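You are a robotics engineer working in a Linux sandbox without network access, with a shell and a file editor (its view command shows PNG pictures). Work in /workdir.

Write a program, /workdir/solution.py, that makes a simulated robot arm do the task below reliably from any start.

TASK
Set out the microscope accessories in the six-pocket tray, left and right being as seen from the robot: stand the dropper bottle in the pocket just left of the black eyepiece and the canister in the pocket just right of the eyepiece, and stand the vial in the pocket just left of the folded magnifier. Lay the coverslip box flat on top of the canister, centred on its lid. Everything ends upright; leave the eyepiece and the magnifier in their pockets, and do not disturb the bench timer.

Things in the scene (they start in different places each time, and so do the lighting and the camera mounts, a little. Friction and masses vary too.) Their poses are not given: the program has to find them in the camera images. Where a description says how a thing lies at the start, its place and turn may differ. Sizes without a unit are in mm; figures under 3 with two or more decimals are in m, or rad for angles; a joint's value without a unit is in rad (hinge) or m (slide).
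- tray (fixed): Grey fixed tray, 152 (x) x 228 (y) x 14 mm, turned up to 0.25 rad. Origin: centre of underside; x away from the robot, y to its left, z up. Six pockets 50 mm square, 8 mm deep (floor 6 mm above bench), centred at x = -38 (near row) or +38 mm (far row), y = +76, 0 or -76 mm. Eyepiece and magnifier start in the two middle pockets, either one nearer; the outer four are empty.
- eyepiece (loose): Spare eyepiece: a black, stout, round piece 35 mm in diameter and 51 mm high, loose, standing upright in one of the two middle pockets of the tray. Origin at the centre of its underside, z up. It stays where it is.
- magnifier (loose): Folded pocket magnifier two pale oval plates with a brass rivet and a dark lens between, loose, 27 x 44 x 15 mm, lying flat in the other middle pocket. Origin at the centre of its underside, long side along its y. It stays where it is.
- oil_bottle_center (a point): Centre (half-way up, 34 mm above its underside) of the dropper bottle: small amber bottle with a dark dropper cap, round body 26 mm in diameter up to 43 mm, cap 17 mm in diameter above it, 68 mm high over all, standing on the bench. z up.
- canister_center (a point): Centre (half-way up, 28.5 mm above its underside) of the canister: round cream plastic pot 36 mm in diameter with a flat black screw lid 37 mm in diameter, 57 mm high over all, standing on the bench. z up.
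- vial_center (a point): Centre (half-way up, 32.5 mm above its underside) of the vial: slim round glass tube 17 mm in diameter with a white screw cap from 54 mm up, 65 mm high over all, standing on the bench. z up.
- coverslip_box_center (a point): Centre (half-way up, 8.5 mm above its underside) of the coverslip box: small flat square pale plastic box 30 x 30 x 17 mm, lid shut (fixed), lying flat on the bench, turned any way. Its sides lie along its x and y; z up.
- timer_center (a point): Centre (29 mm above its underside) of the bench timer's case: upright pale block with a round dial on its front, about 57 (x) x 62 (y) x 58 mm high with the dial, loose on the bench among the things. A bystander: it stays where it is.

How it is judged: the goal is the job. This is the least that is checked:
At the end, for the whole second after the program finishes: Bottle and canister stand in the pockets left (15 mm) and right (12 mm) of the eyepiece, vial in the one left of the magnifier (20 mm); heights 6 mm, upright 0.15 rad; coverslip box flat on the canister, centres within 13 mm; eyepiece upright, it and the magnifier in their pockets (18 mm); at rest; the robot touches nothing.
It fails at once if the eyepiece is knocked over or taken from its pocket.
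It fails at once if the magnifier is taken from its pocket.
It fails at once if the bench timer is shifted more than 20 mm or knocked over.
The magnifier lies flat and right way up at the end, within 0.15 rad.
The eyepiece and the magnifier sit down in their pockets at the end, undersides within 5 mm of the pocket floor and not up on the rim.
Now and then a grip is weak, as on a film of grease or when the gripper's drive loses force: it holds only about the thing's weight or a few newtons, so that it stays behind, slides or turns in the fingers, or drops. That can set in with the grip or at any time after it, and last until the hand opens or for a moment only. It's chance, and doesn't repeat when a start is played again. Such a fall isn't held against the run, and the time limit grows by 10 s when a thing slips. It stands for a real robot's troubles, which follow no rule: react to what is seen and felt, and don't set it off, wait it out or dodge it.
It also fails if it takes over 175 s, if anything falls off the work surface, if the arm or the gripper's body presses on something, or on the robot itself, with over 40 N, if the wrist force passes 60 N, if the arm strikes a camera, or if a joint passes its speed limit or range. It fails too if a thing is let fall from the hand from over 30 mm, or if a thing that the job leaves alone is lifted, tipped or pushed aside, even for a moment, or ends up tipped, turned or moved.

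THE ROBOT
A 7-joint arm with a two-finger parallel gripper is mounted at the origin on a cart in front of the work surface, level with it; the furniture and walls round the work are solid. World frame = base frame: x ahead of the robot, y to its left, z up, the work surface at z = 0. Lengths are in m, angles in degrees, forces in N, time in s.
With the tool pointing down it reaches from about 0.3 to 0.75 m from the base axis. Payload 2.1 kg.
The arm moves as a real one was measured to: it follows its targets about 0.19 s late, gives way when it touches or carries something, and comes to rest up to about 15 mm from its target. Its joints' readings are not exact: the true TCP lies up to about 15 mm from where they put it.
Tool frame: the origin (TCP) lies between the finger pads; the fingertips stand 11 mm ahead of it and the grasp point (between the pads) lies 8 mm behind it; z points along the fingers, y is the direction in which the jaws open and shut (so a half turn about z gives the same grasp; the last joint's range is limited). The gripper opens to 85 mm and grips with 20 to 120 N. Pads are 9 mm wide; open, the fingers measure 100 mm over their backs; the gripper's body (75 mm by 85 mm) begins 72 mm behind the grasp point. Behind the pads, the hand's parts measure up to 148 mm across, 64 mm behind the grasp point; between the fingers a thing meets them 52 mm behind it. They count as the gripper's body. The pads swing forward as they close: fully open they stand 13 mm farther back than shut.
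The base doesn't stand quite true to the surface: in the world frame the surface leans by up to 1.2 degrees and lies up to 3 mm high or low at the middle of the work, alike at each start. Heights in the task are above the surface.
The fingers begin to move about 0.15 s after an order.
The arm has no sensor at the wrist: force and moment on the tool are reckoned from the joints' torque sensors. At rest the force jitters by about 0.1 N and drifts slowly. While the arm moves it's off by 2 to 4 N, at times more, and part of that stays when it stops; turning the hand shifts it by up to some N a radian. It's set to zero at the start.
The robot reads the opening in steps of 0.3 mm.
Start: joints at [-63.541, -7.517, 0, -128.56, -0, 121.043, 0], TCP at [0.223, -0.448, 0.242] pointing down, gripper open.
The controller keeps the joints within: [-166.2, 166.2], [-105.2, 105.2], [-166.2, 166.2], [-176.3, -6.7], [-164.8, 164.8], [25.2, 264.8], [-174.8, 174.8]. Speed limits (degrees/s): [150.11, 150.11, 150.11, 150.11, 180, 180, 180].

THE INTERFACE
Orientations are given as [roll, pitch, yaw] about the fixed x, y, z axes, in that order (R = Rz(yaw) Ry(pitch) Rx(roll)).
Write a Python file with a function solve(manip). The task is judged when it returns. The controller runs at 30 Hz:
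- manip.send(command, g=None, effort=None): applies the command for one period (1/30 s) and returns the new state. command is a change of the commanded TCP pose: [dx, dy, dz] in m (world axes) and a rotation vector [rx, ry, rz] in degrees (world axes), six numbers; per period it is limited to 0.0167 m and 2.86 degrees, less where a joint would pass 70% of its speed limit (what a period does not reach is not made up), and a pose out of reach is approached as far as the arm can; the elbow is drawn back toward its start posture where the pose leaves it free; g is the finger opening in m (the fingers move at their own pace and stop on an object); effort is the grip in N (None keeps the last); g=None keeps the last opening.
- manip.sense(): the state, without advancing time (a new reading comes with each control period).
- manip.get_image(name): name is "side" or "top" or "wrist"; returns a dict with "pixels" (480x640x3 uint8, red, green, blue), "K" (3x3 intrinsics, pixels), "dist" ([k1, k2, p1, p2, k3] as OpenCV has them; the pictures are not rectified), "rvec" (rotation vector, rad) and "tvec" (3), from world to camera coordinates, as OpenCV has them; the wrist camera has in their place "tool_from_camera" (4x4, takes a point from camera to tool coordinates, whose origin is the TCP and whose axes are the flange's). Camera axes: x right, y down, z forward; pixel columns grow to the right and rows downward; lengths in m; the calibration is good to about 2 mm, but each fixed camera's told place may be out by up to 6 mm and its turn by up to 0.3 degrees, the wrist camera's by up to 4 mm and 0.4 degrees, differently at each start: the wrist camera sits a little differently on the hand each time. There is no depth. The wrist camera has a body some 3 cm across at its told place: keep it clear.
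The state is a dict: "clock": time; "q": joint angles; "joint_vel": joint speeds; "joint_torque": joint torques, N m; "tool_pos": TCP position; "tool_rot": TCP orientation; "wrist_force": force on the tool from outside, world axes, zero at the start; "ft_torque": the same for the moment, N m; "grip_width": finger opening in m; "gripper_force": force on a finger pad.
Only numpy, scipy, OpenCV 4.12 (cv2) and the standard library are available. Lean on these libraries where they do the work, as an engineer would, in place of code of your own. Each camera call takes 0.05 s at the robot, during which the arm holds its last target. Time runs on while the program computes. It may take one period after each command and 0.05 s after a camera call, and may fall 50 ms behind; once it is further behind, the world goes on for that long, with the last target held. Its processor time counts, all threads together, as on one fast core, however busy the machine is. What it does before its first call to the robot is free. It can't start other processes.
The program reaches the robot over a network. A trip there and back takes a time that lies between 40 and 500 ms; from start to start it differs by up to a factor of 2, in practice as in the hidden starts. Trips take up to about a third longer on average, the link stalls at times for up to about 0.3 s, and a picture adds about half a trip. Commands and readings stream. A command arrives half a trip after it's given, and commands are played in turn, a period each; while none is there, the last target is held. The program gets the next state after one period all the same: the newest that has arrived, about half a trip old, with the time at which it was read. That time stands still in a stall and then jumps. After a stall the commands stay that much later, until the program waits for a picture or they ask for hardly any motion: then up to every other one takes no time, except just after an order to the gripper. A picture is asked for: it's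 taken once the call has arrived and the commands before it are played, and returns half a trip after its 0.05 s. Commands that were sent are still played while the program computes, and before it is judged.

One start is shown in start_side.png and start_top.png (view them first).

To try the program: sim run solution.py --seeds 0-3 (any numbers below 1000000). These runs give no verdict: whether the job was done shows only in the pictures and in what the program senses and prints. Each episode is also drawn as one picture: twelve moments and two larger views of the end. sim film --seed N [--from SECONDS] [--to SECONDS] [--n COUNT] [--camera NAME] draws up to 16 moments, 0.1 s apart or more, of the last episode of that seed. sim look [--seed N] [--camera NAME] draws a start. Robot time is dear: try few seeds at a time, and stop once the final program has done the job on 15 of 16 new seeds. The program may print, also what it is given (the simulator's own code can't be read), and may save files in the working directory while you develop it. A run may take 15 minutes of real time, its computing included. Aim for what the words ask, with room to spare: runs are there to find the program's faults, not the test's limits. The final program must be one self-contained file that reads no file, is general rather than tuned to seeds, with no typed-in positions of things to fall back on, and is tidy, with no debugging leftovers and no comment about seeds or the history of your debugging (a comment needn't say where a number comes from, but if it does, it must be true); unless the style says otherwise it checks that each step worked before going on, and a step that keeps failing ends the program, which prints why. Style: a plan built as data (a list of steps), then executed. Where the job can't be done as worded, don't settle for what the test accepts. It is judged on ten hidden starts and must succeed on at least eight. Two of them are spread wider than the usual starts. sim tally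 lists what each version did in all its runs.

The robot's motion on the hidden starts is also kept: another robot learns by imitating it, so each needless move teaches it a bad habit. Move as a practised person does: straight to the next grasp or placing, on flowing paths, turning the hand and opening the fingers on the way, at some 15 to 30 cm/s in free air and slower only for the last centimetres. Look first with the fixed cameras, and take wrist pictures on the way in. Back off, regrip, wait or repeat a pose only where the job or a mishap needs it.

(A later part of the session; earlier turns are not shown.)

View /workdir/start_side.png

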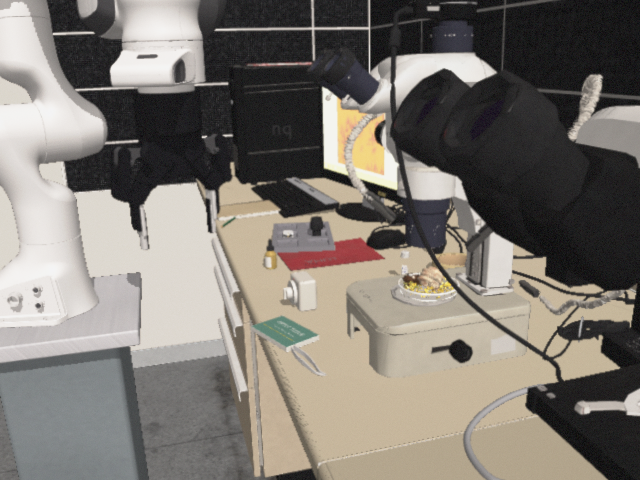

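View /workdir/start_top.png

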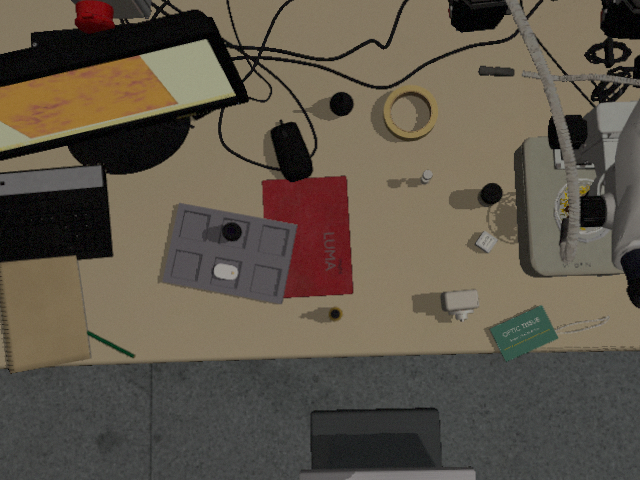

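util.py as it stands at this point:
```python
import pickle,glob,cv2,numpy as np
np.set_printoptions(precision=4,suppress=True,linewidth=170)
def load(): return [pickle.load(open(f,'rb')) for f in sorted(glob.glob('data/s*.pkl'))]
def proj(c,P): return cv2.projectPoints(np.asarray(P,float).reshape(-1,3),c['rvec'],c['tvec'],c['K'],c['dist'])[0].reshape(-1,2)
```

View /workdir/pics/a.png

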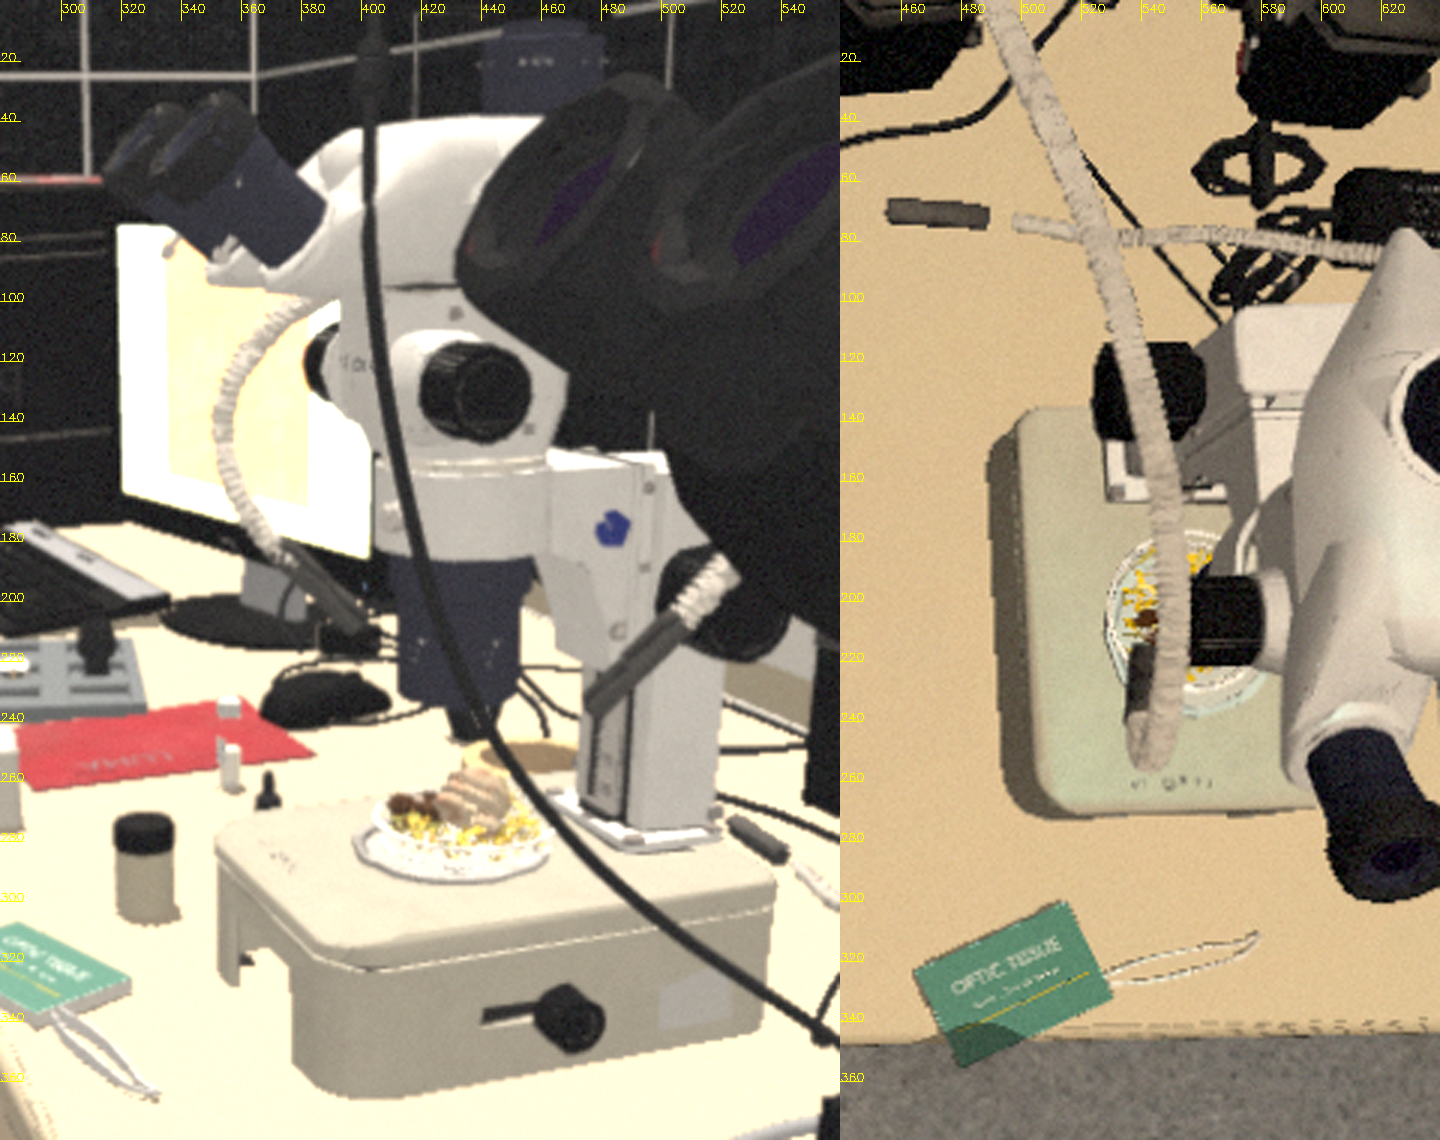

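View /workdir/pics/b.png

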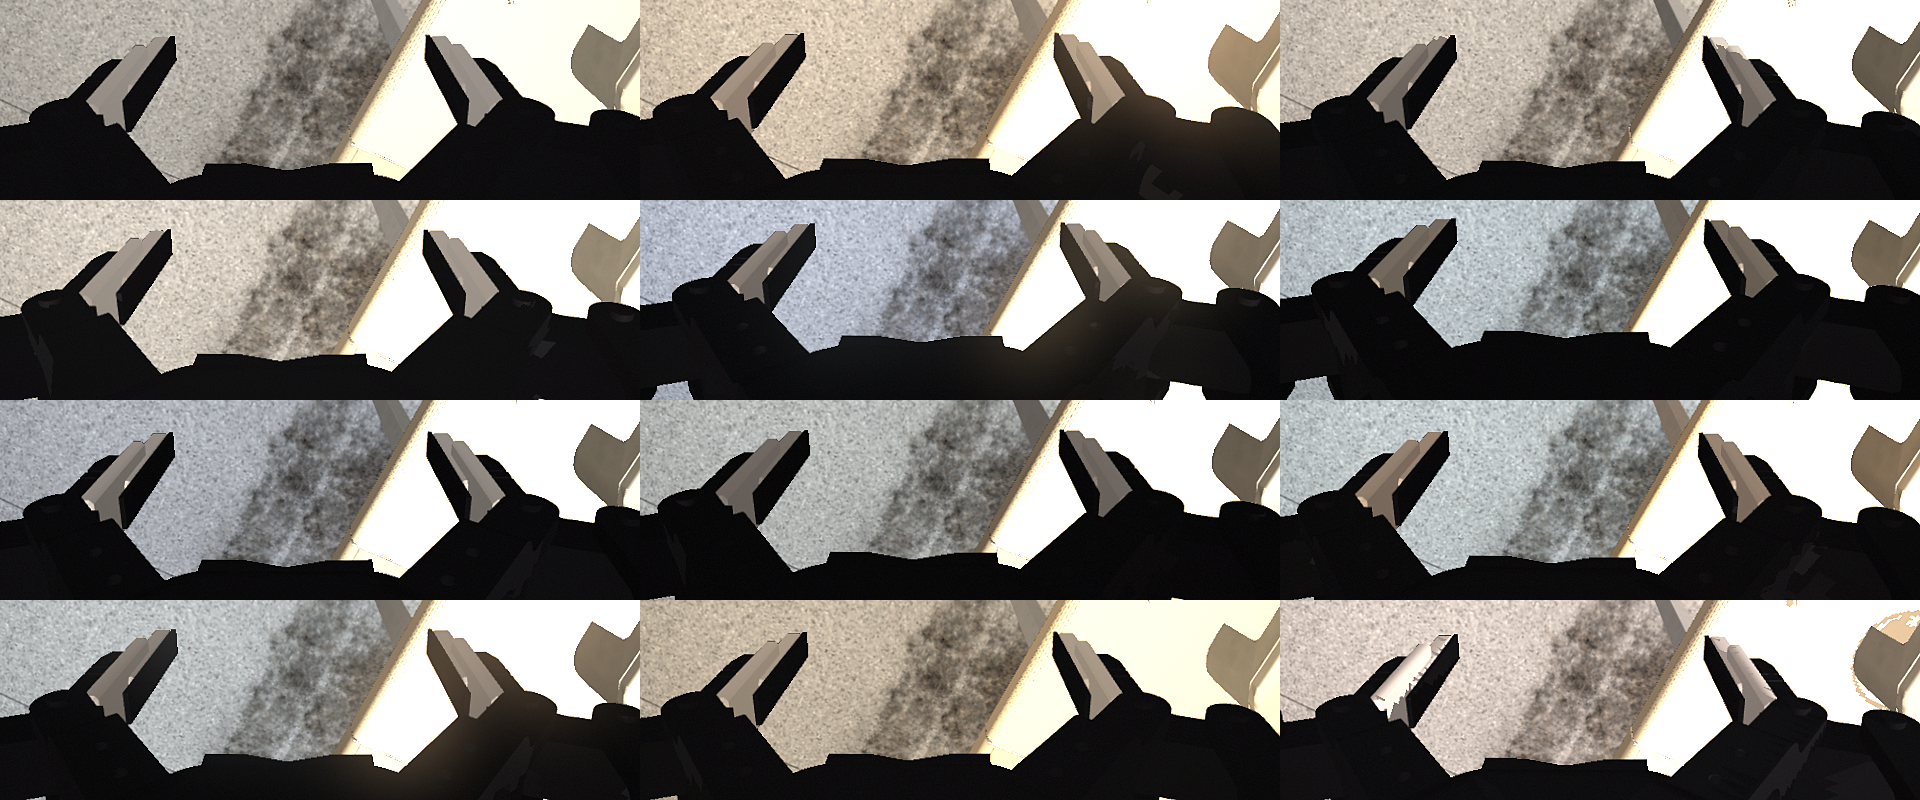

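```bash
cd /workdir; cat >> util.py <<'E'
def ray(c,uv):
    R=cv2.Rodrigues(c['rvec'])[0];o=-R.T@c['tvec']
    n=cv2.undistortPoints(np.array([[uv]],float),c['K'],c['dist'])[0,0]
    d=R.T@np.r_[n,1];return o,d/np.linalg.norm(d)
def tri(*rs):
    A=sum(np.eye(3)-np.outer(d,d) for o,d in rs);b=sum((np.eye(3)-np.outer(d,d))@o for o,d in rs)
    p=np.linalg.solve(A,b);return p,[round(np.linalg.norm(np.cross(p-o,d)),4) for o,d in rs]
def onz(c,uv,z):
    o,d=ray(c,uv);return o+d*(z-o[2])/d[2]
E
python3 - <<'E'
from util import *
D=load();s=D[0]['side'];t=D[10]['top']
for n,a,b in [('neck front',(354,140),(543,253)),('neck low',(372,183),(539,243)),('lamp tip',(400,207),(540,216)),('neck up',(381,101),(549,215)),('eyep',(325,46),(622,287)),('knob',(392,121),(557,207)),('base corner',(353,282),(505,262)),('base corner2',(370,272),(507,268))]:
    print(n,tri(ray(s,a),ray(t,b)))
for uv in [(489,155),(492,240),(497,262)]: print(onz(t,uv,0))
for z in (.05,.06,.07):print([onz(t,uv,z) for uv in [(498,140),(503,255),(520,270)]])
for z in (.3,.35,.4):print([onz(t,uv,z) for uv in [(547,180),(535,120),(520,70),(495,10)]])
E
cat > ex1.py <<'E'
import numpy as np, pickle
from scipy.spatial.transform import Rotation as Rot
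def solve(m):
    log=[];pics=[]
    s=m.sense();cp=s['tool_pos'].copy();cR=Rot.from_euler('xyz',s['tool_rot'],degrees=True)
    def step(p,R,g=None):
        nonlocal cp,cR
        s=m.send(np.r_[p-cp,(R*cR.inv()).as_rotvec(degrees=True)],g);cp,cR=p,R
        log.append((p,R.as_quat(),s))
    def hold(n,g=None):
        for i in range(n): step(cp,cR,g)
    def go(p,yaw,T,g=None):
        p=np.array(p,float);p0,R0=cp,cR;dr=(Rot.from_euler('xyz',[180,0,yaw],degrees=True)*R0.inv()).as_rotvec()
        n=int(T*30)
        for i in range(1,n+1):
            u=i/n;u=u**3*(10-15*u+6*u*u)
            step(p0+(p-p0)*u,Rot.from_rotvec(dr*u)*R0,g)
    def pic(ns=('wrist',)):
        for n in ns:
            a=m.sense();im=m.get_image(n);pics.append((n,len(log),a,m.sense(),im))
    pic(('top','side','wrist'))
    go([.40,-.15,.2],-40,2.2);hold(20);pic()
    go([.58,-.12,.13],-60,1.6,.06);hold(20);pic(('wrist','side','top'))
    go([.58,-.12,.10],-60,.6);hold(20)
    for d in ([.003,0,0],[.003,0,0],[-.003,0,0],[-.003,0,0],[-.003,0,0],[0,.003,0],[0,.003,0],[0,-.003,0],[0,-.003,0],[0,-.003,0]):
        go(cp+d,-60,.2);hold(15)
    pic()
    go([.5,-.16,.12],0,1.5,.045);hold(20);pic(('wrist','side'))
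    go([.61,0,.13],0,1.5,.03);hold(20);pic(('wrist',))
    go([.6,.25,.13],0,1.8,.017);hold(20);pic(('wrist','top','side'))
    go([.62,.39,.12],40,1.4,0);hold(20);pic(('wrist',))
    go([.52,.39,.12],-30,1.5,.085);hold(20);pic(('wrist',))
    pickle.dump((log,pics),open('data/ex1.pkl','wb'))
E
sim run ex1.py --seeds 0
```

```text
neck front (array([ 0.5044, -0.2634,  0.2935]), [np.float64(0.0022), np.float64(0.0022)])
neck low (array([ 0.5272, -0.2789,  0.2254]), [np.float64(0.0033), np.float64(0.0033)])
lamp tip (array([ 0.5727, -0.2936,  0.1858]), [np.float64(0.0002), np.float64(0.0002)])
neck up (array([ 0.5529, -0.2577,  0.3519]), [np.float64(0.0021), np.float64(0.0021)])
eyep (array([ 0.4449, -0.3171,  0.435 ]), [np.float64(0.001), np.float64(0.001)])
knob (array([ 0.5659, -0.278 ,  0.322 ]), [np.float64(0.0006), np.float64(0.0006)])
base corner (array([ 0.5051, -0.2633,  0.057 ]), [np.float64(0.003), np.float64(0.003)])
base corner2 (array([ 0.5122, -0.2692,  0.0726]), [np.float64(0.0171), np.float64(0.0171)])
[ 0.7187 -0.2589  0.    ]
[ 0.5547 -0.2562  0.    ]
[ 0.5126 -0.2632  0.    ]
[array([ 0.7352, -0.2651,  0.05  ]), array([ 0.5214, -0.263 ,  0.05  ]), array([ 0.4932, -0.292 ,  0.05  ])]
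[array([ 0.7328, -0.2627,  0.06  ]), array([ 0.5205, -0.2606,  0.06  ]), array([ 0.4926, -0.2893,  0.06  ])]
[array([ 0.7303, -0.2602,  0.07  ]), array([ 0.5197, -0.2582,  0.07  ]), array([ 0.492 , -0.2867,  0.07  ])]
[array([ 0.6108, -0.273 ,  0.3   ]), array([ 0.7028, -0.2603,  0.3   ]), array([ 0.7806, -0.2418,  0.3   ]), array([ 0.8752, -0.2084,  0.3   ])]
[array([ 0.6015, -0.2576,  0.35  ]), array([ 0.6892, -0.2455,  0.35  ]), array([ 0.7634, -0.2278,  0.35  ]), array([ 0.8537, -0.1959,  0.35  ])]
[array([ 0.5923, -0.2421,  0.4   ]), array([ 0.6757, -0.2306,  0.4   ]), array([ 0.7463, -0.2138,  0.4   ]), array([ 0.8322, -0.1834,  0.4   ])]
seed 0: ran (30.35 s, 0.05 s of it while the program computed)
  peaks (forces smoothed over 0.04 s; joint_speed as a share of its limit): {'wrist_N': 0.88, 'joint_speed': 0.46}
seed 0 drawn, picture: /workdir/pics/film_19_0.png
1 run
```

```bash
cd /workdir; python3 - <<'E'
from util import *
from scipy.spatial.transform import Rotation as Rot
log,pics=pickle.load(open('data/ex1.pkl','rb'))
for i,(p,q,s) in enumerate(log):
    if i%4==0 and i<420 or i%10==0:
        er=(Rot.from_euler('xyz',s['tool_rot'],degrees=True)*Rot.from_quat(q).inv()).as_rotvec(degrees=True)
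        print(i,'%.2f'%s['clock'],np.round(p*1e3,1),np.round((s['tool_pos']-p)*1e3,1),np.round(er,2),np.round(s['wrist_force'],1),round(s['grip_width']*1e3,1))
W=[p[4]['pixels'][:,:,::-1] for p in pics if p[0]=='wrist']
print(len(W))
cv2.imwrite('pics/a.png',np.vstack([np.hstack(W[i:i+3]) for i in (0,3,6)]))
W=[p[4]['pixels'][:,:,::-1] for p in pics if p[0]!='wrist'][1:]
cv2.imwrite('pics/b.png',np.vstack([np.hstack(W[i:i+3]) for i in (0,3)]))
E
```

View /workdir/pics/a.png

View /workdir/pics/b.png

```text
0 0.78 [ 222.7 -447.5  241.2] [-0. -0.  0.] [-0.  0. -0.] [-0.  -0.1  0. ] 85.3
4 0.91 [ 223.4 -446.3  241. ] [-0.7 -1.2  0.2] [ 0.    0.   -0.09] [ 0.  -0.1  0. ] 85.3
8 1.03 [ 226.3 -441.4  240.3] [-3.6 -6.1  0.8] [ 0.    0.   -0.48] [ 0.  -0.1  0. ] 85.3
10 1.11 [ 229.  -436.9  239.7] [ -6.3 -10.6   1.5] [ 0.    0.   -0.84] [ 0.  -0.1 -0. ] 85.3
12 1.18 [ 232.6 -430.9  238.9] [ -9.8 -16.5   2.3] [ 0.01  0.01 -1.3 ] [-0.1 -0.2  0. ] 85.3
16 1.31 [ 242.5 -414.3  236.6] [-18.5 -31.8   3.8] [ 0.08  0.08 -2.42] [-0.7 -0.6  0.8] 85.3
20 1.44 [ 256.  -391.6  233.4] [-27.5 -49.    4.1] [ 0.38  0.33 -3.45] [-0.5 -0.4  0.3] 85.3
24 1.57 [ 272.6 -363.7  229.6] [-35.6 -64.6   4.1] [ 0.77  0.72 -4.11] [-1.7 -0.5 -0.1] 85.3
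28 1.71 [ 291.4 -332.2  225.2] [-41.9 -77.3   5.3] [ 0.96  1.15 -4.71] [-1.5 -0.2 -0.8] 85.3
30 1.77 [ 301.3 -315.6  222.9] [-45.2 -83.9   6.4] [ 0.98  1.25 -5.15] [-0.8  0.3 -1.9] 85.3
32 1.84 [ 311.4 -298.7  220.6] [-45.6 -86.2   7.2] [ 0.99  1.31 -5.28] [-1.4 -0.4 -0.7] 85.3
36 1.98 [ 331.3 -265.3  215.9] [-46.4 -89.5   8.4] [ 0.98  1.36 -5.53] [-0.9  0.7 -0.6] 85.3
40 2.10 [ 350.1 -233.7  211.6] [-45.9 -89.2   9. ] [ 0.91  1.4  -5.58] [-2.7  0.1 -1.4] 85.3
44 2.24 [ 366.7 -205.9  207.7] [-41.  -79.6   8.3] [ 0.77  1.41 -4.93] [-3.   0.5 -0.6] 85.3
48 2.37 [ 380.2 -183.2  204.6] [-37.  -70.4   7.5] [ 0.58  1.4  -4.3 ] [-2.8 -0.4 -2. ] 85.3
50 2.43 [ 385.6 -174.1  203.3] [-33.8 -63.6   6.7] [ 0.48  1.39 -3.8 ] [-3.   0.6 -0.5] 85.3
52 2.51 [ 390.1 -166.5  202.3] [-29.4 -54.5   5.7] [ 0.36  1.36 -3.12] [-2.6 -0.4 -1.5] 85.3
56 2.63 [ 396.4 -156.1  200.8] [-22.7 -40.9   4. ] [ 0.18  1.32 -2.08] [-1.9  0.2 -0.8] 85.3
60 2.77 [ 399.3 -151.2  200.2] [-15.  -24.9   2.8] [-0.06  1.21 -0.83] [-3.2  0.6 -1.2] 85.3
64 2.90 [ 400. -150.  200.] [ -9.5 -13.6   2.5] [-0.24  1.1   0.06] [-2.9  0.  -0.8] 85.3
68 3.04 [ 400. -150.  200.] [-5.5 -5.4  2.4] [-0.32  0.97  0.66] [-2.5  0.8 -0.7] 85.3
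70 3.11 [ 400. -150.  200.] [-4.4 -3.2  2.2] [-0.33  0.94  0.81] [-2.   0.6 -1.1] 85.3
72 3.17 [ 400. -150.  200.] [-3.6 -1.8  2. ] [-0.3   0.92  0.88] [-2.2  0.  -1.2] 85.3
76 3.31 [ 400. -150.  200.] [-3.1 -0.9  1.7] [-0.14  0.84  0.86] [-2.4 -0.2 -0.9] 85.3
80 3.43 [ 400. -150.  200.] [-3.  -0.9  1.6] [0.06 0.75 0.78] [-2.7 -0.3 -0.8] 85.3
84 3.58 [ 400. -150.  200.] [-2.8 -0.6  1.6] [0.27 0.66 0.69] [-3.  -0.  -0.8] 85.3
88 3.99 [ 400.4 -149.9  199.8] [-2.3  1.3  1.8] [0.74 0.44 0.58] [-3.2 -0.1 -0.8] 85.3
90 4.06 [ 401.7 -149.7  199.3] [-3.6  1.2  2.3] [0.76 0.44 0.72] [-3.2 -0.  -0.8] 85.3
92 4.12 [ 404.4 -149.3  198.3] [-6.3  0.8  3.4] [0.77 0.43 1.02] [-3.2 -0.1 -0.8] 85.3
96 4.26 [ 414.9 -147.5  194.2] [-16.5  -0.8   7.4] [0.82 0.38 2.11] [-2.9 -0.2 -0.9] 75.9
100 4.38 [ 432.4 -144.6  187.4] [-32.7  -3.2  13.5] [0.79 0.26 3.76] [-3.8 -0.3 -1.1] 60.3
104 4.52 [ 455.8 -140.7  178.3] [-52.1  -5.5  19.4] [0.61 0.07 5.53] [-3.9 -0.3 -0.3] 60.0
108 4.65 [ 483.  -136.2  167.7] [-69.3  -7.4  25.4] [ 0.41 -0.14  7.01] [-4.7 -0.2 -0.6] 60.0
110 4.72 [ 497.  -133.8  162.3] [-74.4  -8.2  27.8] [ 0.3  -0.26  7.41] [-4.5  0.4 -0. ] 60.0
112 4.79 [ 510.9 -131.5  156.9] [-78.5  -8.9  30. ] [ 0.2  -0.33  7.76] [-4.5  0.2 -0.8] 60.0
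116 4.92 [ 536.5 -127.3  146.9] [-80.4  -9.   31.8] [ 0.06 -0.37  7.92] [-3.1  1.  -0.8] 60.0
120 5.05 [ 557.2 -123.8  138.9] [-76.   -7.7  30.3] [ 0.07 -0.31  7.49] [-2.4  0.3 -0.2] 60.0
124 5.19 [ 571.2 -121.5  133.4] [-61.6  -4.6  24. ] [ 0.23 -0.16  6.03] [-3.2 -1.1  0.7] 60.0
128 5.32 [ 578.3 -120.3  130.7] [-46.   -0.8  16.6] [ 0.48 -0.01  4.48] [-0.9  0.7 -1.7] 60.0
130 5.39 [ 579.6 -120.1  130.2] [-35.6   1.3  11.8] [0.62 0.03 3.45] [-1.1  1.1 -0.4] 60.0
132 5.46 [ 580. -120.  130.] [-27.1   2.7   7.7] [0.72 0.04 2.62] [-1.3  0.  -0.4] 60.0
136 5.58 [ 580. -120.  130.] [-15.    3.9   1.7] [0.86 0.03 1.46] [-1.1  0.2 -0.8] 60.0
140 5.72 [ 580. -120.  130.] [-7.9  3.7 -1.8] [ 0.93 -0.01  0.84] [-0.6 -0.3 -0.7] 60.0
144 5.86 [ 580. -120.  130.] [-5.6  2.7 -2.4] [ 0.84 -0.06  0.66] [-1.   0.6 -0.8] 60.0
148 5.99 [ 580. -120.  130.] [-4.8  1.8 -1.9] [ 0.69 -0.12  0.63] [-1.   0.5 -0.7] 60.0
150 6.05 [ 580. -120.  130.] [-4.7  1.5 -1.7] [ 0.64 -0.12  0.63] [-1.1  0.5 -0.8] 60.0
152 6.12 [ 580. -120.  130.] [-4.6  1.3 -1.7] [ 0.57 -0.12  0.63] [-1.1  0.7 -1.1] 60.0
156 7.06 [ 580.  -120.   128.9] [-4.7  0.5 -0.9] [ 0.26 -0.04  0.66] [-0.9  1.  -1.1] 60.0
160 7.19 [ 580. -120.  121.] [-4.7  0.5  7. ] [ 0.26 -0.04  0.66] [-0.9  1.  -1. ] 60.0
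164 7.33 [ 580. -120.  109.] [-4.8  0.2 19. ] [ 0.22 -0.02  0.65] [-0.8  0.8 -0.9] 60.0
168 7.46 [ 580.  -120.   101.1] [-5.6  0.1 24.5] [0.21 0.22 0.65] [-0.5  0.3 -0.7] 60.0
170 7.53 [ 580. -120.  100.] [-6.   0.2 22.3] [0.24 0.38 0.65] [ 0.1  0.7 -0.1] 60.0
172 7.59 [ 580. -120.  100.] [-5.7  0.3 17.8] [0.28 0.46 0.65] [ 0.1  1.1 -0.5] 60.0
176 7.72 [ 580. -120.  100.] [-5.2  0.3  7.1] [0.37 0.63 0.63] [ 0.1  1.4 -1.6] 60.0
180 7.86 [ 580. -120.  100.] [-5.3  0.3 -0.3] [0.42 0.8  0.62] [ 0.5  1.1 -0.8] 60.0
184 7.98 [ 580. -120.  100.] [-5.3  0.  -1.9] [0.36 0.84 0.62] [ 0.2  1.1 -0.6] 60.0
188 8.12 [ 580. -120.  100.] [-5.  -0.2 -1.9] [0.26 0.81 0.64] [ 0.4  1.4 -0.5] 60.0
190 8.19 [ 580. -120.  100.] [-5.  -0.3 -1.9] [0.22 0.81 0.65] [ 0.4  1.3 -0.5] 60.0
192 8.25 [ 580.1 -120.   100. ] [-5.1 -0.3 -2. ] [0.18 0.81 0.66] [ 0.3  1.2 -0.4] 60.0
196 8.39 [ 582.9 -120.   100. ] [-7.9 -0.6 -2.1] [0.1  0.83 0.66] [ 0.1  1.2 -0.3] 60.0
200 8.52 [ 583. -120.  100.] [-8.1 -0.8 -2.1] [0.03 0.84 0.67] [ 0.2  1.2 -0.3] 60.0
204 8.66 [ 583. -120.  100.] [-7.9 -0.9 -2. ] [-0.06  0.83  0.7 ] [-0.   1.1 -0.4] 60.0
208 8.78 [ 583. -120.  100.] [-7.4 -0.9 -1.7] [-0.13  0.8   0.73] [ 0.1  1.2 -0.4] 60.0
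210 8.86 [ 583. -120.  100.] [-7.2 -1.  -1.6] [-0.17  0.79  0.74] [ 0.   1.3 -0.5] 60.0
212 8.93 [ 583. -120.  100.] [-7.2 -1.1 -1.5] [-0.2   0.79  0.75] [ 0.   1.3 -0.4] 60.0
216 9.06 [ 585.4 -120.   100. ] [-9.6 -1.3 -1.6] [-0.27  0.81  0.75] [-0.3  1.1 -0.5] 60.0
220 9.19 [ 586. -120.  100.] [-10.3  -1.5  -1.6] [-0.32  0.82  0.75] [-0.3  0.9 -0.4] 60.0
224 9.32 [ 586. -120.  100.] [-9.7 -1.7 -1.1] [-0.39  0.77  0.77] [-0.4  1.1 -0.3] 60.0
228 9.45 [ 586. -120.  100.] [-8.4 -1.7 -0.1] [-0.46  0.64  0.79] [-0.5  1.  -0.7] 60.0
230 9.52 [ 586. -120.  100.] [-8.  -1.7  0.1] [-0.47  0.6   0.78] [-0.3  0.8 -1. ] 60.0
232 9.58 [ 586. -120.  100.] [-7.8 -1.7  0.2] [-0.48  0.59  0.77] [-0.4  0.7 -0.9] 60.0
236 9.72 [ 584.5 -120.   100. ] [-6.3 -1.7  0.1] [-0.49  0.6   0.74] [-0.4  0.5 -0.9] 60.0
240 9.86 [ 583. -120.  100.] [-4.9 -1.7 -0. ] [-0.49  0.61  0.71] [-0.5  0.5 -0.8] 60.0
244 9.98 [ 583. -120.  100.] [-4.9 -1.8 -0.1] [-0.49  0.62  0.67] [-0.4  0.4 -0.7] 60.0
248 10.12 [ 583. -120.  100.] [-4.9 -1.9 -0.1] [-0.49  0.62  0.62] [-0.3  0.6 -0.5] 60.0
250 10.19 [ 583. -120.  100.] [-5.  -2.1 -0.1] [-0.5   0.62  0.58] [-0.2  0.6 -0.5] 60.0
252 10.26 [ 583. -120.  100.] [-5.  -2.2 -0.1] [-0.5   0.63  0.55] [-0.3  0.4 -0.6] 60.0
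256 10.39 [ 582.4 -120.   100. ] [-4.4 -2.3 -0.2] [-0.5   0.63  0.52] [-0.2  0.4 -0.6] 60.0
260 10.53 [ 580. -120.  100.] [-2.  -2.2 -0.2] [-0.51  0.63  0.49] [-0.3  0.5 -0.5] 60.0
264 10.65 [ 580. -120.  100.] [-2.  -2.1 -0.2] [-0.51  0.64  0.47] [-0.1  0.5 -0.5] 60.0
268 10.79 [ 580. -120.  100.] [-2.1 -2.3 -0.2] [-0.51  0.64  0.43] [-0.3  0.5 -0.4] 60.0
270 10.86 [ 580. -120.  100.] [-2.1 -2.5 -0.2] [-0.52  0.64  0.4 ] [-0.2  0.6 -0.2] 60.0
272 10.93 [ 580. -120.  100.] [-2.1 -2.6 -0.2] [-0.52  0.64  0.38] [-0.3  0.6 -0.4] 60.0
276 11.06 [ 579.9 -120.   100. ] [-2.1 -2.7 -0.2] [-0.52  0.65  0.34] [-0.1  0.6 -0.5] 60.0
280 11.19 [ 577.1 -120.   100. ] [ 0.7 -2.7 -0.2] [-0.53  0.65  0.32] [-0.3  0.6 -0.6] 60.0
284 11.32 [ 577. -120.  100.] [ 0.8 -2.6 -0.3] [-0.53  0.65  0.31] [-0.4  0.5 -0.6] 60.0
288 11.45 [ 577. -120.  100.] [ 0.8 -2.7 -0.3] [-0.53  0.66  0.29] [-0.3  0.6 -0.6] 60.0
290 11.53 [ 577. -120.  100.] [ 0.5 -2.8 -0.6] [-0.53  0.69  0.26] [-0.3  0.7 -0.6] 60.0
292 11.58 [ 577. -120.  100.] [ 0.1 -2.9 -0.8] [-0.52  0.73  0.24] [-0.2  0.7 -0.6] 60.0
296 11.72 [ 577. -120.  100.] [-0.4 -3.  -1.2] [-0.52  0.78  0.2 ] [-0.1  0.7 -0.5] 60.0
300 11.86 [ 577.  -117.6  100. ] [-0.4 -5.3 -1.2] [-0.52  0.78  0.19] [-0.   0.7 -0.4] 60.0
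304 11.99 [ 577. -117.  100.] [-0.4 -5.9 -1.2] [-0.52  0.78  0.18] [ 0.1  0.7 -0.5] 60.0
308 12.12 [ 577. -117.  100.] [-0.4 -5.6 -1.2] [-0.52  0.79  0.19] [ 0.1  0.4 -0.5] 60.0
310 12.19 [ 577. -117.  100.] [-0.3 -5.  -1.3] [-0.51  0.79  0.23] [ 0.   0.4 -0.8] 60.0
312 12.26 [ 577. -117.  100.] [-0.2 -4.1 -1.4] [-0.49  0.8   0.3 ] [-0.4  0.8 -0.6] 60.0
316 12.39 [ 577. -117.  100.] [-0.1 -2.8 -1.5] [-0.47  0.82  0.4 ] [-0.7  0.8 -0.3] 60.0
320 12.53 [ 577.  -115.5  100. ] [-0.1 -4.1 -1.6] [-0.48  0.82  0.4 ] [-0.7  0.8 -0.5] 60.0
324 12.66 [ 577. -114.  100.] [-0.2 -5.9 -1.6] [-0.48  0.83  0.37] [-0.5  0.9 -0.4] 60.0
328 12.78 [ 577. -114.  100.] [-0.2 -6.  -1.6] [-0.49  0.83  0.35] [-0.6  0.9 -0.4] 60.0
330 12.86 [ 577. -114.  100.] [-0.2 -5.6 -1.6] [-0.48  0.83  0.38] [-0.5  0.6 -0.4] 60.0
332 12.92 [ 577. -114.  100.] [-0.1 -4.9 -1.7] [-0.47  0.84  0.43] [-0.7  0.4 -0.3] 60.0
336 13.06 [ 577. -114.  100.] [-0.  -3.1 -1.9] [-0.44  0.86  0.56] [-0.2  0.3 -0.2] 60.0
340 13.19 [ 577.  -114.6  100. ] [ 0.  -2.  -1.9] [-0.44  0.87  0.59] [-0.3  0.3 -0.1] 60.0
344 13.32 [ 577. -117.  100.] [-0.   0.1 -1.9] [-0.45  0.87  0.56] [-0.5  0.  -0.2] 60.0
348 13.45 [ 577. -117.  100.] [-0.1 -0.3 -1.9] [-0.45  0.87  0.52] [-0.8  0.5 -0.1] 60.0
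350 13.53 [ 577. -117.  100.] [-0.2 -1.  -1.9] [-0.47  0.88  0.46] [-0.9  0.8  0. ] 60.0
352 13.59 [ 577. -117.  100.] [-0.4 -1.8 -1.9] [-0.49  0.88  0.39] [-0.7  0.5 -0.2] 60.0
356 13.72 [ 577. -117.  100.] [-0.6 -2.8 -2. ] [-0.52  0.89  0.29] [-0.6  0.3 -0.4] 60.0
360 13.86 [ 577.  -117.1  100. ] [-0.7 -2.9 -2. ] [-0.52  0.89  0.27] [-0.5  0.4 -0.4] 60.0
364 13.99 [ 577.  -119.9  100. ] [-0.7 -0.  -2. ] [-0.51  0.89  0.26] [-0.5  0.4 -0.3] 60.0
368 14.12 [ 577. -120.  100.] [-0.7  0.  -2. ] [-0.5   0.89  0.25] [-0.5  0.6 -0.4] 60.0
370 14.19 [ 577. -120.  100.] [-0.7 -0.3 -2. ] [-0.51  0.89  0.22] [-0.5  0.5 -0.3] 60.0
372 14.26 [ 577. -120.  100.] [-0.9 -1.  -2. ] [-0.53  0.89  0.16] [-0.7  0.7 -0.3] 60.0
376 14.38 [ 577. -120.  100.] [-1.2 -2.3 -2. ] [-0.57  0.9   0.05] [-0.8  0.4 -0.4] 60.0
380 14.53 [ 577. -120.  100.] [-1.2 -2.6 -2. ] [-0.57  0.9   0.01] [-0.7  0.4 -0.2] 60.0
384 14.65 [ 577.  -122.4  100. ] [-1.2 -0.2 -2. ] [-0.57  0.9   0.01] [-0.7  0.4 -0.4] 60.0
388 14.79 [ 577. -123.  100.] [-1.2  0.4 -2. ] [-0.56  0.9   0.  ] [-0.7  0.4 -0.4] 60.0
390 14.86 [ 577. -123.  100.] [-1.2  0.3 -2. ] [-0.57  0.9  -0.01] [-0.7  0.4 -0.4] 60.0
392 14.93 [ 577. -123.  100.] [-1.4 -0.2 -2. ] [-0.58  0.91 -0.06] [-0.5  0.3 -0.5] 60.0
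396 15.06 [ 577. -123.  100.] [-1.7 -1.6 -2. ] [-0.62  0.92 -0.18] [-0.8  0.3 -0.4] 60.0
400 15.19 [ 577. -123.  100.] [-1.8 -2.1 -2. ] [-0.63  0.92 -0.22] [-1.   0.3 -0.2] 60.0
404 15.60 [ 576.8 -123.1  100.1] [-1.6 -2.  -2. ] [-0.63  0.92 -0.39] [-1.1  0.2 -0.2] 60.0
408 15.73 [ 574.7 -124.1  100.6] [ 0.5 -1.  -2.6] [-0.64  0.91 -1.99] [-1.   0.3 -0.3] 60.0
410 15.80 [ 572.5 -125.1  101.2] [ 2.7  0.1 -3.1] [-0.65  0.9  -3.71] [-1.   0.3 -0.3] 59.4
412 15.86 [ 569.5 -126.6  102. ] [ 5.8  1.6 -3.9] [-0.67  0.88 -6.08] [-1.   0.3 -0.4] 51.4
416 16.00 [ 560.8 -130.8  104.2] [14.4  5.7 -6.2] [ -0.72   0.85 -11.82] [-1.1  0.8 -0.1] 45.0
420 16.13 [ 549.5 -136.2  107.1] [24.3 10.3 -9.8] [ -0.76   0.92 -17.62] [-1.4  1.3 -0.3] 45.0
430 16.40 [ 518.8 -151.   115.1] [ 41.4  14.8 -16.8] [ -0.79   1.08 -28.77] [-3.5  0.3 -0.9] 45.0
440 16.79 [ 501.5 -159.3  119.6] [ 26.    5.1 -10.9] [ -0.45   1.14 -17.94] [-5.2 -0.4 -2.2] 45.0
450 17.13 [ 500. -160.  120.] [ 6.2 -3.  -5.4] [-0.36  1.19 -3.86] [-6.8 -2.   0.5] 45.0
460 17.46 [ 500. -160.  120.] [ 1.6 -3.2 -4. ] [-0.39  1.13 -0.79] [-7.  -3.2 -0.7] 45.0
470 18.38 [ 500.7 -159.   120.1] [ 0.7 -4.1 -4.3] [-0.38  1.12 -0.54] [-7.2 -3.2 -1.1] 45.0
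480 18.73 [ 519.6 -131.5  121.8] [-18.  -31.2  -6. ] [-0.39  1.11 -0.49] [-7.7 -3.8 -1.3] 30.0
490 19.06 [561.9 -70.  125.6] [-47.6 -65.2  -6.6] [-0.38  0.56  0.79] [-6.8 -4.6 -1.3] 30.0
500 19.39 [599.2 -15.6 129. ] [-42.9 -52.6  -1.1] [-0.08 -0.99  0.96] [-8.2 -3.  -1.5] 30.0
510 19.72 [610.  -0. 130.] [-17.8 -12.9  -0.1] [ 0.68 -0.99  0.78] [-7.2 -1.8  0.4] 30.0
520 20.06 [610.   0. 130.] [-3.8  2.7 -1.5] [ 0.96 -0.78  0.65] [-7.5 -1.7  0.2] 30.0
530 20.39 [610.   0. 130.] [-2.8  0.5 -1.6] [ 0.82 -0.72  0.49] [-7.5 -1.9  0.1] 30.0
540 21.00 [609.6   8.9 130. ] [-2.4 -8.7 -1.7] [ 0.58 -0.72  0.54] [-7.2 -1.8 -0. ] 29.4
550 21.33 [607.6  59.5 130. ] [ -0.4 -50.7  -1.7] [ 0.53 -0.7   0.68] [-7.5 -2.4  0.4] 17.1
560 21.67 [604.3 142.3 130. ] [  0.6 -81.8  -1.4] [ 0.67 -0.66  0.68] [-6.8 -2.6 -2.2] 17.1
570 22.00 [601.3 216.3 130. ] [ -2.4 -70.2  -0.2] [ 1.11 -0.54  0.75] [-7.9 -2.3 -0.3] 17.1
580 22.33 [600.1 248.3 130. ] [ -5.8 -30.5   0.1] [ 1.13 -0.41  0.77] [-6.9 -1.8 -0.6] 17.1
590 22.66 [600. 250. 130.] [-6.1 -0.3 -1. ] [ 1.21 -0.25  0.72] [-7.3 -2.5 -0.8] 17.1
600 23.00 [600. 250. 130.] [-3.4 -0.9 -1.5] [ 1.   -0.29  0.51] [-7.1 -2.6 -0.4] 17.1
610 24.14 [600.3 252.  129.9] [-2.9 -4.1 -1.5] [ 0.56 -0.46 -0.02] [-7.4 -2.5 -0.7] 17.1
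620 24.48 [604.9 284.5 127.5] [ -7.5 -34.2   1.1] [ 0.56 -0.45 -9.08] [-7.8 -3.5 -0.6] 0.0
630 24.80 [613.5 344.4 123.3] [-14.9 -63.    5.4] [  0.83  -0.29 -18.1 ] [-8.8 -2.9 -0.1] 0.0
640 25.14 [619.3 385.  120.4] [-16.  -42.1   4.8] [  0.88  -0.19 -12.93] [-8.4 -5.  -0.8] 0.0
650 25.48 [620. 390. 120.] [-9.4 -6.8 -0.1] [ 0.89 -0.07 -3.2 ] [-8.6 -6.3 -0.1] 0.0
660 25.81 [620. 390. 120.] [-4.1 -1.2 -1.9] [ 0.9  -0.07 -1.1 ] [-9.1 -7.   0.8] 0.0
670 26.41 [619.7 390.  120. ] [-1.1 -3.6 -1.6] [ 0.07 -0.63 -0.51] [-9.3 -7.   0.6] 0.0
680 26.74 [605.1 390.  120. ] [13.8 -4.1 -1.8] [-0.07 -0.67  9.6 ] [-9.4 -7.3  0.4] 18.5
690 26.92 [567.9 390.  120. ] [49.9 -3.1 -2.4] [ 0.   -0.5  33.57] [-9.1 -7.7  0.2] 44.7
700 27.41 [532.2 390.  120. ] [61.3  2.7 -6.3] [-0.33  0.54 39.92] [-6.3 -3.6 -0.4] 85.0
710 27.74 [520.1 390.  120. ] [39.7  4.7 -7.4] [-0.65  0.59 23.52] [-6.8 -2.  -1.2] 85.0
720 28.08 [520. 390. 120.] [ 9.3  3.2 -5.3] [-1.06  0.45  5.19] [-5.2 -0.3 -0.4] 85.0
730 28.41 [520. 390. 120.] [ 3.9 -0.9 -4.6] [-1.08  0.41  1.51] [-4.3  0.2 -0.6] 85.0
9
```

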